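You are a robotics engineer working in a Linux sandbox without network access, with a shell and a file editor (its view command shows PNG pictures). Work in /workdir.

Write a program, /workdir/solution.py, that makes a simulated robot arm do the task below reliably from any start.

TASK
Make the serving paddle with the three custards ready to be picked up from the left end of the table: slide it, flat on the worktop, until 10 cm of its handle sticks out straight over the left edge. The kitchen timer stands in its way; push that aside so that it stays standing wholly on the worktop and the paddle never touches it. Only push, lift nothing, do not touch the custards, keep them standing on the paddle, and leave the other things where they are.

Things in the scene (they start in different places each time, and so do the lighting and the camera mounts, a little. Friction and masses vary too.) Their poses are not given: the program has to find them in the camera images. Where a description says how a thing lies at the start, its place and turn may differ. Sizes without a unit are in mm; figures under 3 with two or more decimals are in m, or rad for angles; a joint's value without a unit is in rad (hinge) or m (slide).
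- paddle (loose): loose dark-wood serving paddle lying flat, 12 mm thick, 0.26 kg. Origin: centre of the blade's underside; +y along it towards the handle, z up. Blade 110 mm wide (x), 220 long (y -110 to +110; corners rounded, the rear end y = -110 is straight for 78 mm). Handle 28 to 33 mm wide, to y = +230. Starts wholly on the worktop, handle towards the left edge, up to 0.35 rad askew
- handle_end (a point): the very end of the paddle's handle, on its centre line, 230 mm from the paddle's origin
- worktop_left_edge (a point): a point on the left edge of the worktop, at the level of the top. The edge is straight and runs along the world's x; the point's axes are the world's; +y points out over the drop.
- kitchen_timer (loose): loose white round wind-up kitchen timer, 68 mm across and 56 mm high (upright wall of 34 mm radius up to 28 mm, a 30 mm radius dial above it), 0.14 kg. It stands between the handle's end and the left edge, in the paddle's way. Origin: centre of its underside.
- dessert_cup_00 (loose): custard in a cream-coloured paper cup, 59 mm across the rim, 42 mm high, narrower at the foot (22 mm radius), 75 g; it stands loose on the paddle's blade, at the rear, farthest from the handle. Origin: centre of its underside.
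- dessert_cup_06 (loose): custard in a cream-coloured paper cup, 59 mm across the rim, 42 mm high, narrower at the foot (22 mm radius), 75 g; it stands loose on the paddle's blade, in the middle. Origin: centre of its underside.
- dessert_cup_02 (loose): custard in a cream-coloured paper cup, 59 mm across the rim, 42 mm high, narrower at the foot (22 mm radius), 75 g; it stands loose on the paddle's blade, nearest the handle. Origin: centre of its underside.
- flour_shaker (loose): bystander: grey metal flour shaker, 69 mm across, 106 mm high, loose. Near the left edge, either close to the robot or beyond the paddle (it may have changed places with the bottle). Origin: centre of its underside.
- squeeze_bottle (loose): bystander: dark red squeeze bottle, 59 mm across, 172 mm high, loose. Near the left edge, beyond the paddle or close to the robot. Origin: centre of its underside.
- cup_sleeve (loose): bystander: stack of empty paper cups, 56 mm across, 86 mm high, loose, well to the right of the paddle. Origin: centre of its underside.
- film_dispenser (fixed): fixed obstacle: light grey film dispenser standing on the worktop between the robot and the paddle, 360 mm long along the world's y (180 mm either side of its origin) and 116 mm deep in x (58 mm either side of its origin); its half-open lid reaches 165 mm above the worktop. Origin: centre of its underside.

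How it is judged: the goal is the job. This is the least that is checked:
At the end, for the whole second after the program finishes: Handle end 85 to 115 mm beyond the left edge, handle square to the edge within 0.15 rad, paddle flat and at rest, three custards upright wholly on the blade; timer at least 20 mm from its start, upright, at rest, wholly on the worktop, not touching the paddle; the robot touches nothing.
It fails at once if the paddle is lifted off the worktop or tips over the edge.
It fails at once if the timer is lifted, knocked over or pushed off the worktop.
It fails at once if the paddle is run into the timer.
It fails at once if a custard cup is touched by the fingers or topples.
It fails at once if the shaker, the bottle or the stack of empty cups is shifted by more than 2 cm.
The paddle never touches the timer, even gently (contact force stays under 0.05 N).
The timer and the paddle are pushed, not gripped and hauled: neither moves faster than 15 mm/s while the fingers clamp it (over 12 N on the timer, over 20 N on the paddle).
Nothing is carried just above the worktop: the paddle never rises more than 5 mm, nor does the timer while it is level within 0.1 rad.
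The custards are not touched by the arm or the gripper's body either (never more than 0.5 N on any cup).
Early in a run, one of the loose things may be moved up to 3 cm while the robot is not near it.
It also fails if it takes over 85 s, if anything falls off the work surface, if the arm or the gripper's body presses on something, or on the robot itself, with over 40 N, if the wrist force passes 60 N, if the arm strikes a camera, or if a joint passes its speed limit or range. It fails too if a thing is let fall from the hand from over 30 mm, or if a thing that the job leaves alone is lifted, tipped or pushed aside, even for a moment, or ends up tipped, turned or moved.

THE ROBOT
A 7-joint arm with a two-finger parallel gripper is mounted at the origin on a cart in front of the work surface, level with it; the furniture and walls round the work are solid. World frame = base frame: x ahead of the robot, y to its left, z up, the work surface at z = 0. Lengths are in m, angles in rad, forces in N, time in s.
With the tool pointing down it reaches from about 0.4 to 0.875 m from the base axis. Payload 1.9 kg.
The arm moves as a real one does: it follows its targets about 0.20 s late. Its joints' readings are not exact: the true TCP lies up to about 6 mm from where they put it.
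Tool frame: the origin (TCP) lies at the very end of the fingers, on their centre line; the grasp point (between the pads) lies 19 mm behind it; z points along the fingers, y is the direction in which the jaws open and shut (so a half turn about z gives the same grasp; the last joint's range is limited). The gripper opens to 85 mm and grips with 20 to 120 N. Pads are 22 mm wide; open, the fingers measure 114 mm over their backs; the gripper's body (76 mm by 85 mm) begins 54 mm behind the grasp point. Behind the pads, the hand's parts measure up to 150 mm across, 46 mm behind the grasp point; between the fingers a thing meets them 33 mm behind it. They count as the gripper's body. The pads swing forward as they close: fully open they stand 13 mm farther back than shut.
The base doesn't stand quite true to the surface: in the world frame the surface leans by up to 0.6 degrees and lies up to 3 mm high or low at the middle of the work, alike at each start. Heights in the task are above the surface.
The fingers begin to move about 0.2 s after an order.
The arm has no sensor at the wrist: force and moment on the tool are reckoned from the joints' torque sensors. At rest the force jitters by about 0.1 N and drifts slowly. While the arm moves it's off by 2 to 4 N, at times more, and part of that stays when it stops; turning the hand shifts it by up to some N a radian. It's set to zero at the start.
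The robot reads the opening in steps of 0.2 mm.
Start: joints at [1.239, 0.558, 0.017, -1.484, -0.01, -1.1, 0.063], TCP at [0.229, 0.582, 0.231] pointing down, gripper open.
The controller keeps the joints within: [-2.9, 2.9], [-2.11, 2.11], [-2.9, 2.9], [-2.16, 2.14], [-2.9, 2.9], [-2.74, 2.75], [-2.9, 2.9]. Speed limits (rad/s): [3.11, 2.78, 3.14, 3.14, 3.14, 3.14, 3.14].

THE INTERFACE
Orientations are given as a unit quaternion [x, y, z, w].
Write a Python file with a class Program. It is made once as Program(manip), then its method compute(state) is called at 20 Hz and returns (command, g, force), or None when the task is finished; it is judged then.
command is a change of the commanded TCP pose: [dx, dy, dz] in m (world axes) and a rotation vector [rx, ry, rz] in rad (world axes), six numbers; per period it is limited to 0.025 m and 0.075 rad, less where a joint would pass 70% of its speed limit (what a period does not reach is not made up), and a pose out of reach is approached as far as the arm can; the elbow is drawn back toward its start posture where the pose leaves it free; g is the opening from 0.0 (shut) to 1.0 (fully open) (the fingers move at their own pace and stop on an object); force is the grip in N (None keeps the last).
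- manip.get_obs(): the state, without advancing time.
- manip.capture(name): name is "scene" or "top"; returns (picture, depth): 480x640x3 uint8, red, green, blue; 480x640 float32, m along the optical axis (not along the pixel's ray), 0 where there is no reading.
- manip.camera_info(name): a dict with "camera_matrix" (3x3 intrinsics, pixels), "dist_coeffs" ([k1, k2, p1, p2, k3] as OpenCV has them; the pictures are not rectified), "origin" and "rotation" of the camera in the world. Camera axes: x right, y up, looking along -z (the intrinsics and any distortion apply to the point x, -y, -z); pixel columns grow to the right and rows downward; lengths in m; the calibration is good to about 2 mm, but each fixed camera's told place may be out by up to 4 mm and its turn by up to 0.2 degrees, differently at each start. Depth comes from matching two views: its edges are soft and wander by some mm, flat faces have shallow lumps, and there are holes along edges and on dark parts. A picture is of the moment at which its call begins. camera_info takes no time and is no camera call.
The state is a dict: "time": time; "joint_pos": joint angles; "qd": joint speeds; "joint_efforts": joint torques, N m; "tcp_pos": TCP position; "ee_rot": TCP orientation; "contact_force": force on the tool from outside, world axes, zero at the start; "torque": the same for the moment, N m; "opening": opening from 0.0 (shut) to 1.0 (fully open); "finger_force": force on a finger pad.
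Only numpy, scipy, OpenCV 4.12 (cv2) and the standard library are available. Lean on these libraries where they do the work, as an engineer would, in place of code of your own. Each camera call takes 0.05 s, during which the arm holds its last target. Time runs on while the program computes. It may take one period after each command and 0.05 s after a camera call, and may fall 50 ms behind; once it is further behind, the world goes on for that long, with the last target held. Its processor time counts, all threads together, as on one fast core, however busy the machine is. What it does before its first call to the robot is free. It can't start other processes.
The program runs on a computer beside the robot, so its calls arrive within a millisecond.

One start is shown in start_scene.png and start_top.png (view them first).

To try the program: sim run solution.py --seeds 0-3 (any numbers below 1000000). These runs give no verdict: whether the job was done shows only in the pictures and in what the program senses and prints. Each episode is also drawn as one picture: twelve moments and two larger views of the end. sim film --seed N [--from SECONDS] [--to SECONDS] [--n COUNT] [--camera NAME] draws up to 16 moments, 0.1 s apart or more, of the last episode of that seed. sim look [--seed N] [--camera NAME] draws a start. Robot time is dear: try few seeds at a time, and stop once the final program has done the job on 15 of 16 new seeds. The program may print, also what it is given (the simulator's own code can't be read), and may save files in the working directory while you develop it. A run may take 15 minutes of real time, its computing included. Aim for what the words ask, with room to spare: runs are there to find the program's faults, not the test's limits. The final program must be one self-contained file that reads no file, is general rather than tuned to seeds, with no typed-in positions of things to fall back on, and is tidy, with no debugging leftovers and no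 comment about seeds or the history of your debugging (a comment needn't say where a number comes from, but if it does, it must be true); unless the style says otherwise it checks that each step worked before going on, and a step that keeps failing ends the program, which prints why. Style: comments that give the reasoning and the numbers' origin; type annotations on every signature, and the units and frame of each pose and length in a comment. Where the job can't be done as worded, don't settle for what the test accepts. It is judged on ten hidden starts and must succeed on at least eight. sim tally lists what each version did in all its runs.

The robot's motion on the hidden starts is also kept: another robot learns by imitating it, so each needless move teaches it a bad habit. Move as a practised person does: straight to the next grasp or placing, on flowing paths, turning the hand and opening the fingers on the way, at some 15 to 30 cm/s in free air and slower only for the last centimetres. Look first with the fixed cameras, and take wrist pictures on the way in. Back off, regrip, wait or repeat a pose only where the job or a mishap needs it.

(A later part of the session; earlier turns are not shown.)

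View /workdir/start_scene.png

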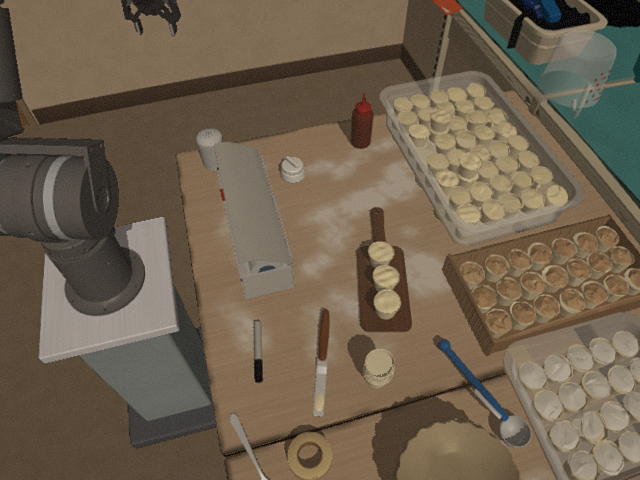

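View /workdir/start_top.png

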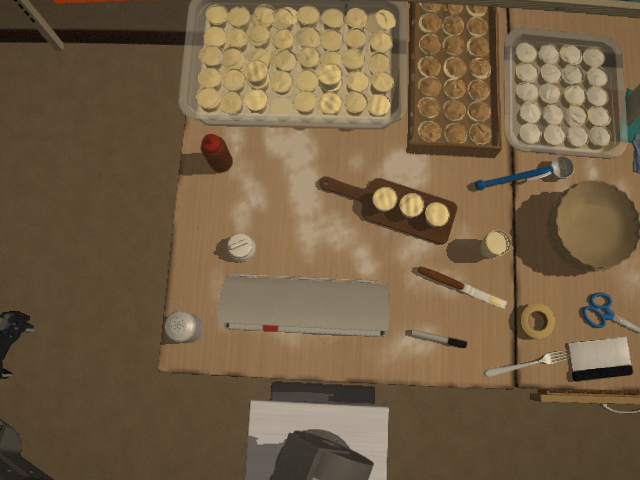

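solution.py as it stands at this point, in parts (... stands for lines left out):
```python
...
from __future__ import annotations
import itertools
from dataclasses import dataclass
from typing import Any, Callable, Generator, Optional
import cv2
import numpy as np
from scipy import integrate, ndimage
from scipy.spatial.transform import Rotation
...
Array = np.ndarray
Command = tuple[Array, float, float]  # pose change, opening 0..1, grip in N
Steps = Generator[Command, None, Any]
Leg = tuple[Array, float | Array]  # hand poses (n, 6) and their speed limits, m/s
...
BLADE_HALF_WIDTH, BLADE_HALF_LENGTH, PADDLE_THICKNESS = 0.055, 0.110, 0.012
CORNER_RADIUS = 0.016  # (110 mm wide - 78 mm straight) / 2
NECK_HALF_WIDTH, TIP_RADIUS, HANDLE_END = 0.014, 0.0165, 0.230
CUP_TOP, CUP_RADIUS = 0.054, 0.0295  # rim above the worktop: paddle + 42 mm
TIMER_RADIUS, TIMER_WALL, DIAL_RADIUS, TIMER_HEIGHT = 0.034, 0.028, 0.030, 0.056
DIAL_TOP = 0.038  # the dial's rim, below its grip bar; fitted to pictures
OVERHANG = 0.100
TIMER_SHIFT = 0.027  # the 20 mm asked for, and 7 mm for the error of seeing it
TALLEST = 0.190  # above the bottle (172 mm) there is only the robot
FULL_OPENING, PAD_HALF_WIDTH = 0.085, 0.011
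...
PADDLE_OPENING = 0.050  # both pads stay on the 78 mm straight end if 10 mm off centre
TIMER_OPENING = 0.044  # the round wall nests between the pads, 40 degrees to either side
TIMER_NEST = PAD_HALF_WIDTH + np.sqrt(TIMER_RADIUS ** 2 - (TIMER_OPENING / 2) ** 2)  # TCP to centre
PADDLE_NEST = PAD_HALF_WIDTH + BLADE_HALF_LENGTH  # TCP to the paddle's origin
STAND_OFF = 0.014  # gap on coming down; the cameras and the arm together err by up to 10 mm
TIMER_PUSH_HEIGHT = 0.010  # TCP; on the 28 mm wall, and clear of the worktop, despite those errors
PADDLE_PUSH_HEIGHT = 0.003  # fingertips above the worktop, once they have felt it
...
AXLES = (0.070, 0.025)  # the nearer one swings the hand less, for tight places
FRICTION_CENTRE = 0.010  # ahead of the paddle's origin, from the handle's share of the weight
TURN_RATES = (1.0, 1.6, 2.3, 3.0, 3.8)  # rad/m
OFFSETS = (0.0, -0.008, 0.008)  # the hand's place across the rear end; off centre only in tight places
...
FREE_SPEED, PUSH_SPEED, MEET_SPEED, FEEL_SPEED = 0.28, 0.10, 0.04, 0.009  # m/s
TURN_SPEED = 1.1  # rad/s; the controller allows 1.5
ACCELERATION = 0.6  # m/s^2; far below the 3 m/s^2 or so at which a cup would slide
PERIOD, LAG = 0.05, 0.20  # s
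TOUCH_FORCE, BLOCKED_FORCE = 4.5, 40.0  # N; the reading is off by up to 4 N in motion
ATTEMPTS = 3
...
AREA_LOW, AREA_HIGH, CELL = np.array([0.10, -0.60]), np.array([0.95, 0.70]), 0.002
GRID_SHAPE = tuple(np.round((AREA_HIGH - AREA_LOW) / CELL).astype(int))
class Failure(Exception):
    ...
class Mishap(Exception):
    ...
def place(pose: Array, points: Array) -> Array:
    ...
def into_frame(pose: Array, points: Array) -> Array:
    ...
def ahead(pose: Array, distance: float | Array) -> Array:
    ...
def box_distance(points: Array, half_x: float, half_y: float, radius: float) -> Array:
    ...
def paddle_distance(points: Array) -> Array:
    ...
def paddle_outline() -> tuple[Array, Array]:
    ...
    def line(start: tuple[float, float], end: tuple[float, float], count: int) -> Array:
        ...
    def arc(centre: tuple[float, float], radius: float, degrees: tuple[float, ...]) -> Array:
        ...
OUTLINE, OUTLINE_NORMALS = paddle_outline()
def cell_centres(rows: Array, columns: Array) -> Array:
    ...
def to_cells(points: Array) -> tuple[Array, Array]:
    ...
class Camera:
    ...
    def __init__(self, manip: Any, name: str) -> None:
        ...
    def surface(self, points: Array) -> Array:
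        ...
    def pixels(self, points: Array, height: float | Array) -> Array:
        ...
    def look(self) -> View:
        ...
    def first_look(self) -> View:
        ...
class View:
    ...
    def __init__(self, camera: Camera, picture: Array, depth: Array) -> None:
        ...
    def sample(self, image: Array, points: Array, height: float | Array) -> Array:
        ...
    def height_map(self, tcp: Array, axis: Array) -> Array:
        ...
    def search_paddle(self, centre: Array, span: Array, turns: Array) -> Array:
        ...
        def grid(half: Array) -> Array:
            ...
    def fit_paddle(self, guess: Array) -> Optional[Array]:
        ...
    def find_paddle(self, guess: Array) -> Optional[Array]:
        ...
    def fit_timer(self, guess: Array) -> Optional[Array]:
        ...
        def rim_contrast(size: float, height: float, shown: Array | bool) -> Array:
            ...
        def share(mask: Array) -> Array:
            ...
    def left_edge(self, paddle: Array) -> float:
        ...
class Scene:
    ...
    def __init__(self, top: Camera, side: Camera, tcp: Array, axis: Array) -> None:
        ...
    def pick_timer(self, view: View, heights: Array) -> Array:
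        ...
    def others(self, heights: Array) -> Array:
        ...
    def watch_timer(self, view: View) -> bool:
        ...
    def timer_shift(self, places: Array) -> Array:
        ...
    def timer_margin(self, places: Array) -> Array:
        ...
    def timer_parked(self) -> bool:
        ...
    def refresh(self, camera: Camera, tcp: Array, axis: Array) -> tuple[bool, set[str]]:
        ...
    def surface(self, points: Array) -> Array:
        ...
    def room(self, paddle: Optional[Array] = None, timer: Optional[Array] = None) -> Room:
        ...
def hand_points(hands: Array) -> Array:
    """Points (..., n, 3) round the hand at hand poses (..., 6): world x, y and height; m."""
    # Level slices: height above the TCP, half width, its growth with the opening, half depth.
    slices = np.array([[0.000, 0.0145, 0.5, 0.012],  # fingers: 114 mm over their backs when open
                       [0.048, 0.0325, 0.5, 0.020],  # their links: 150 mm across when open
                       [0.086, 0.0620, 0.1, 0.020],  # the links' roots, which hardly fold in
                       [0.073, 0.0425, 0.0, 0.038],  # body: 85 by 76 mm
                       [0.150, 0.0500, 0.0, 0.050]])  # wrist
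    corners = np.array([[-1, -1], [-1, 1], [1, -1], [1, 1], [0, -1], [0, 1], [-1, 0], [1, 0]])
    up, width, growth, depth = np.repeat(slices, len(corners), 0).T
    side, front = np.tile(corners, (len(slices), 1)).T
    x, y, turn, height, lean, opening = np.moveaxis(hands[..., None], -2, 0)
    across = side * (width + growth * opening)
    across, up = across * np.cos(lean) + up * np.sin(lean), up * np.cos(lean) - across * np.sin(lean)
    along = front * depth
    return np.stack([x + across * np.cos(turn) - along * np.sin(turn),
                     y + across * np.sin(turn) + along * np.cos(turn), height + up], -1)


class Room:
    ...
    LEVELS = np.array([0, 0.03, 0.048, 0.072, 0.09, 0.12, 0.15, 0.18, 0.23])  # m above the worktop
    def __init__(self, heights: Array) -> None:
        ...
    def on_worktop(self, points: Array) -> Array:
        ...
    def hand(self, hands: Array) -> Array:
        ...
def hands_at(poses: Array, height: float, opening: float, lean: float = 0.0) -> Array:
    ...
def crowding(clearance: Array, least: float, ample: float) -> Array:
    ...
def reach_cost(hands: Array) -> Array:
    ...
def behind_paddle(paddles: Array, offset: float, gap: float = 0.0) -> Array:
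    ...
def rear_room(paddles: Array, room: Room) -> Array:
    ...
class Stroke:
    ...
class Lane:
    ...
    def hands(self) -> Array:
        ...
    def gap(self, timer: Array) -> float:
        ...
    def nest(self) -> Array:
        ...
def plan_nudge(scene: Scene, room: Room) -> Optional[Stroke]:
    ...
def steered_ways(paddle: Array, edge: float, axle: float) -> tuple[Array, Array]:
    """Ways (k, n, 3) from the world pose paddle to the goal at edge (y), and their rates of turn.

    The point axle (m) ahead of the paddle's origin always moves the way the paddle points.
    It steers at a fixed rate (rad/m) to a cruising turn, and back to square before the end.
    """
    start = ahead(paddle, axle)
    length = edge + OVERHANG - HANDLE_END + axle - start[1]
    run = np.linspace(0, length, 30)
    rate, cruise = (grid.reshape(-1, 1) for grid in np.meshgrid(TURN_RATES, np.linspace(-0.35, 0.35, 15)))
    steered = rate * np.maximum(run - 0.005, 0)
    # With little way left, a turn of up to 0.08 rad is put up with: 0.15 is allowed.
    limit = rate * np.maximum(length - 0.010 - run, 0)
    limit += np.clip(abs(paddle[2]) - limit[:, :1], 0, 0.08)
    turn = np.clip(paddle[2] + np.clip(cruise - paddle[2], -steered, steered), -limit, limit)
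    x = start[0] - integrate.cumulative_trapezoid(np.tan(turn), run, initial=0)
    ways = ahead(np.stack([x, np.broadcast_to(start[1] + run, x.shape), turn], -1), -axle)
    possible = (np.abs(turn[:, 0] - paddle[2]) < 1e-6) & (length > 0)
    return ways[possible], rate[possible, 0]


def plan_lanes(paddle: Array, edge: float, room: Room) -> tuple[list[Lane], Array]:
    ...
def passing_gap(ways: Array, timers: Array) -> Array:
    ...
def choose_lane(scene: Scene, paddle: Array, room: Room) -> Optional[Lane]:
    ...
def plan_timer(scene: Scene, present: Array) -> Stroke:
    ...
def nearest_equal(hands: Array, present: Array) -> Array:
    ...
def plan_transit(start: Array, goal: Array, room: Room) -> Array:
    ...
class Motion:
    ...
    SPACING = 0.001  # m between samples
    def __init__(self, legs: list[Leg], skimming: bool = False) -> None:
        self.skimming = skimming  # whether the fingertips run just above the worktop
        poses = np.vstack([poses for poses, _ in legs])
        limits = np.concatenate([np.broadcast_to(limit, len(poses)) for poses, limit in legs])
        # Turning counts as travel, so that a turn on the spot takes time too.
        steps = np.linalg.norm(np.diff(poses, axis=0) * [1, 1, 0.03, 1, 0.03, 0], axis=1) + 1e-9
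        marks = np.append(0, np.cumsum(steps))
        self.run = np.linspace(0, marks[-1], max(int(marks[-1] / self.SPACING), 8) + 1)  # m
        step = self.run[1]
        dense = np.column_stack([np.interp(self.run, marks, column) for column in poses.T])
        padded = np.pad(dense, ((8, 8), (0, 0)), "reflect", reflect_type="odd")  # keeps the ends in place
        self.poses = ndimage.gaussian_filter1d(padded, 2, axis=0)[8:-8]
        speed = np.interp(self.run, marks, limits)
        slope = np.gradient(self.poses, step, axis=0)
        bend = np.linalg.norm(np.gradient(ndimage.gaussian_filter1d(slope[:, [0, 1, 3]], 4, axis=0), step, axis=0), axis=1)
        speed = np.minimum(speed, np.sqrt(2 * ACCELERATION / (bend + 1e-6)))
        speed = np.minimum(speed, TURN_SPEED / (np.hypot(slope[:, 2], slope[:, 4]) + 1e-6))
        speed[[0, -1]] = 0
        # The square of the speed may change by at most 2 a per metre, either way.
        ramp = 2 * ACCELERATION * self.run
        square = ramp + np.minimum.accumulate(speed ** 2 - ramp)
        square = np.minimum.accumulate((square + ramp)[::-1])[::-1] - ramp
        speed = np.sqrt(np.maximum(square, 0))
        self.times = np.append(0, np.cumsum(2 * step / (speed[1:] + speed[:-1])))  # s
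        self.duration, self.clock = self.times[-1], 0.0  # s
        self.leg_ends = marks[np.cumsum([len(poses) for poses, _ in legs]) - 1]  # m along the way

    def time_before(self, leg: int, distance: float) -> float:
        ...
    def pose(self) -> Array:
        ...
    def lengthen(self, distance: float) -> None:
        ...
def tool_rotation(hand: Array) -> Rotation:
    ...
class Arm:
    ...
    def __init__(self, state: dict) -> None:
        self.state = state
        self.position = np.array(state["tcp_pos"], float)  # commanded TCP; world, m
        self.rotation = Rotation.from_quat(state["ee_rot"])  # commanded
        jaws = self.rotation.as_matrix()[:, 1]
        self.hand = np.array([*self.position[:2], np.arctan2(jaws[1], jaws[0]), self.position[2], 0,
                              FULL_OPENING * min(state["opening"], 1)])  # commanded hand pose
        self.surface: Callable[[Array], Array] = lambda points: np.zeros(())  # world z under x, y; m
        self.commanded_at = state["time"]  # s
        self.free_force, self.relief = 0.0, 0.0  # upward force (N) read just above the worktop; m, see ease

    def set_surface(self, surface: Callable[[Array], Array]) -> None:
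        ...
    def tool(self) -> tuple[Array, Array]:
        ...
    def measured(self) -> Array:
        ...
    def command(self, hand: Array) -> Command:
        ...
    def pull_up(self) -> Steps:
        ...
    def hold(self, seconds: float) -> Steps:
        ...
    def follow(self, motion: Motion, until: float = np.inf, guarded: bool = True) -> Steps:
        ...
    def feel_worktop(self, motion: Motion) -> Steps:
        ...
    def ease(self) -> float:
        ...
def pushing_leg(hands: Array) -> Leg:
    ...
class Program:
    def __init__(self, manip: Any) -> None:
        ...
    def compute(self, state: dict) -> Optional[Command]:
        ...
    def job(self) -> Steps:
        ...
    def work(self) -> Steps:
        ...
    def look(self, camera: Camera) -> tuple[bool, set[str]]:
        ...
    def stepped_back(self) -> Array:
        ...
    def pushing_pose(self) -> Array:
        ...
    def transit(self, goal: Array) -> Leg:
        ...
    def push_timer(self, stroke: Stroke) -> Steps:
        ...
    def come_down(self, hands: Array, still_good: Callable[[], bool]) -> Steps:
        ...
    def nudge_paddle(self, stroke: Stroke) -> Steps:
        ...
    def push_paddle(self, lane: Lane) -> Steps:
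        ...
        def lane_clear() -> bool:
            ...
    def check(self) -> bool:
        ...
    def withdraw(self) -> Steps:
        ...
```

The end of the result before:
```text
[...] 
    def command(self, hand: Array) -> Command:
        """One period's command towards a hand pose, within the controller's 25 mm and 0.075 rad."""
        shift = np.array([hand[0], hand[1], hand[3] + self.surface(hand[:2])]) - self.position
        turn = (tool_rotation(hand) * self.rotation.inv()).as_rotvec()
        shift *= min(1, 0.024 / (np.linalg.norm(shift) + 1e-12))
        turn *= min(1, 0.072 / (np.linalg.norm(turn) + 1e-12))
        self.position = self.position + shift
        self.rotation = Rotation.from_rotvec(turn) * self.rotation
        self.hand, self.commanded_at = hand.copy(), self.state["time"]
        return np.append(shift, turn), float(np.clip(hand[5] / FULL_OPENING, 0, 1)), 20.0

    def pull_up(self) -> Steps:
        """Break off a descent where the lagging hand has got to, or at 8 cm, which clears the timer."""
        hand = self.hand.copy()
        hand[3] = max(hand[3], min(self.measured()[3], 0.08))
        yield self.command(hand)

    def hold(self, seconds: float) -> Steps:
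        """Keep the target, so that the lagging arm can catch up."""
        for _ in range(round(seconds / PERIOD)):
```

```bash
cd /workdir; python3 - <<'E'
s=open('solution.py').read()
def rep(a,b):
    global s
    assert s.count(a)==1,(a,s.count(a))
    s=s.replace(a,b)
rep("        bend = np.linalg.norm(np.gradient(ndimage.gaussian_filter1d(slope[:, [0, 1, 3]], 4, axis=0), step, axis=0), axis=1)\n",
"        tangent = ndimage.gaussian_filter1d(slope[:, [0, 1, 3]], 4, axis=0)\n        bend = np.linalg.norm(np.gradient(tangent, step, axis=0), axis=1)  # 1/m\n")
rep("    # With little way left, a turn of up to 0.08 rad is put up with: 0.15 is allowed.\n","    # Only where too little way is left to square it fully may up to 0.08 rad remain.\n")
rep("        self.surface: Callable[[Array], Array] = lambda points: np.zeros(())  # world z under x, y; m\n","        self.surface: Callable[[Array], Array]  # see set_surface\n")
rep("    # Level slices: height above the TCP, half width, its growth with the opening, half depth.\n","    # Level slices: height above the TCP, half width, its growth with the opening, half depth.\n    # Sizes not given in the task are estimates.\n")
open('solution.py','w').write(s)
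E
python3 dev/v6.py | grep -c trav; sim run solution.py --seeds 1000-1007
```

```text
32
seed 1000: ran (22.87 s, 0.57 s of it while the program computed)
  peaks (forces smoothed over 0.04 s; joint_speed as a share of its limit): {'wrist_N': 17.4, 'joint_speed': 0.28}
  printed:
    Handle 100 mm over the edge and +0.008 rad off square; timer moved 66 mm, 106 mm inside the edge, 40 mm from the paddle.
seed 1001: ran (18.08 s, 0.58 s of it while the program computed)
  peaks (forces smoothed over 0.04 s; joint_speed as a share of its limit): {'wrist_N': 25.83, 'joint_speed': 0.18}
  printed:
    Handle 100 mm over the edge and +0.006 rad off square; timer moved 110 mm, 69 mm inside the edge, 41 mm from the paddle.
seed 1002: ran (15.75 s, 0.3 s of it while the program computed)
  peaks (forces smoothed over 0.04 s; joint_speed as a share of its limit): {'wrist_N': 17.71, 'joint_speed': 0.38}
  printed:
    Handle 99 mm over the edge and +0.009 rad off square; timer moved 57 mm, 44 mm inside the edge, 47 mm from the paddle.
seed 1003: ran (18.42 s, 0.47 s of it while the program computed)
  peaks (forces smoothed over 0.04 s; joint_speed as a share of its limit): {'wrist_N': 18.04, 'joint_speed': 0.18}
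  printed:
    Handle 100 mm over the edge and +0.003 rad off square; timer moved 126 mm, 186 mm inside the edge, 63 mm from the paddle.
seed 1004: ran (17.02 s, 0.42 s of it while the program computed)
  peaks (forces smoothed over 0.04 s; joint_speed as a share of its limit): {'wrist_N': 16.16, 'joint_speed': 0.35}
  printed:
    Handle 98 mm over the edge and +0.004 rad off square; timer moved 59 mm, 40 mm inside the edge, 52 mm from the paddle.
seed 1005: ran (14.57 s, 0.32 s of it while the program computed)
  peaks (forces smoothed over 0.04 s; joint_speed as a share of its limit): {'wrist_N': 14.2, 'joint_speed': 0.24}
  printed:
    Handle 100 mm over the edge and +0.010 rad off square; timer moved 60 mm, 230 mm inside the edge, 40 mm from the paddle.
seed 1006: ran (16.72 s, 0.33 s of it while the program computed)
  peaks (forces smoothed over 0.04 s; joint_speed as a share of its limit): {'wrist_N': 14.99, 'joint_speed': 0.3}
  printed:
    Handle 99 mm over the edge and +0.012 rad off square; timer moved 49 mm, 32 mm inside the edge, 85 mm from the paddle.
seed 1007: ran (18.23 s, 0.33 s of it while the program computed)
  peaks (forces smoothed over 0.04 s; joint_speed as a share of its limit): {'wrist_N': 15.41, 'joint_speed': 0.33}
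  printed:
    Handle 100 mm over the edge and +0.006 rad off square; timer moved 84 mm, 67 mm inside the edge, 39 mm from the paddle.
seed 1000 drawn, picture: /workdir/pics/film_56_1000.png
seed 1001 drawn, picture: /workdir/pics/film_56_1001.png
seed 1002 drawn, picture: /workdir/pics/film_56_1002.png
seed 1003 drawn, picture: /workdir/pics/film_56_1003.png
seed 1004 drawn, picture: /workdir/pics/film_56_1004.png
seed 1005 drawn, picture: /workdir/pics/film_56_1005.png
seed 1006 drawn, picture: /workdir/pics/film_56_1006.png
seed 1007 drawn, picture: /workdir/pics/film_56_1007.png
8 run
```

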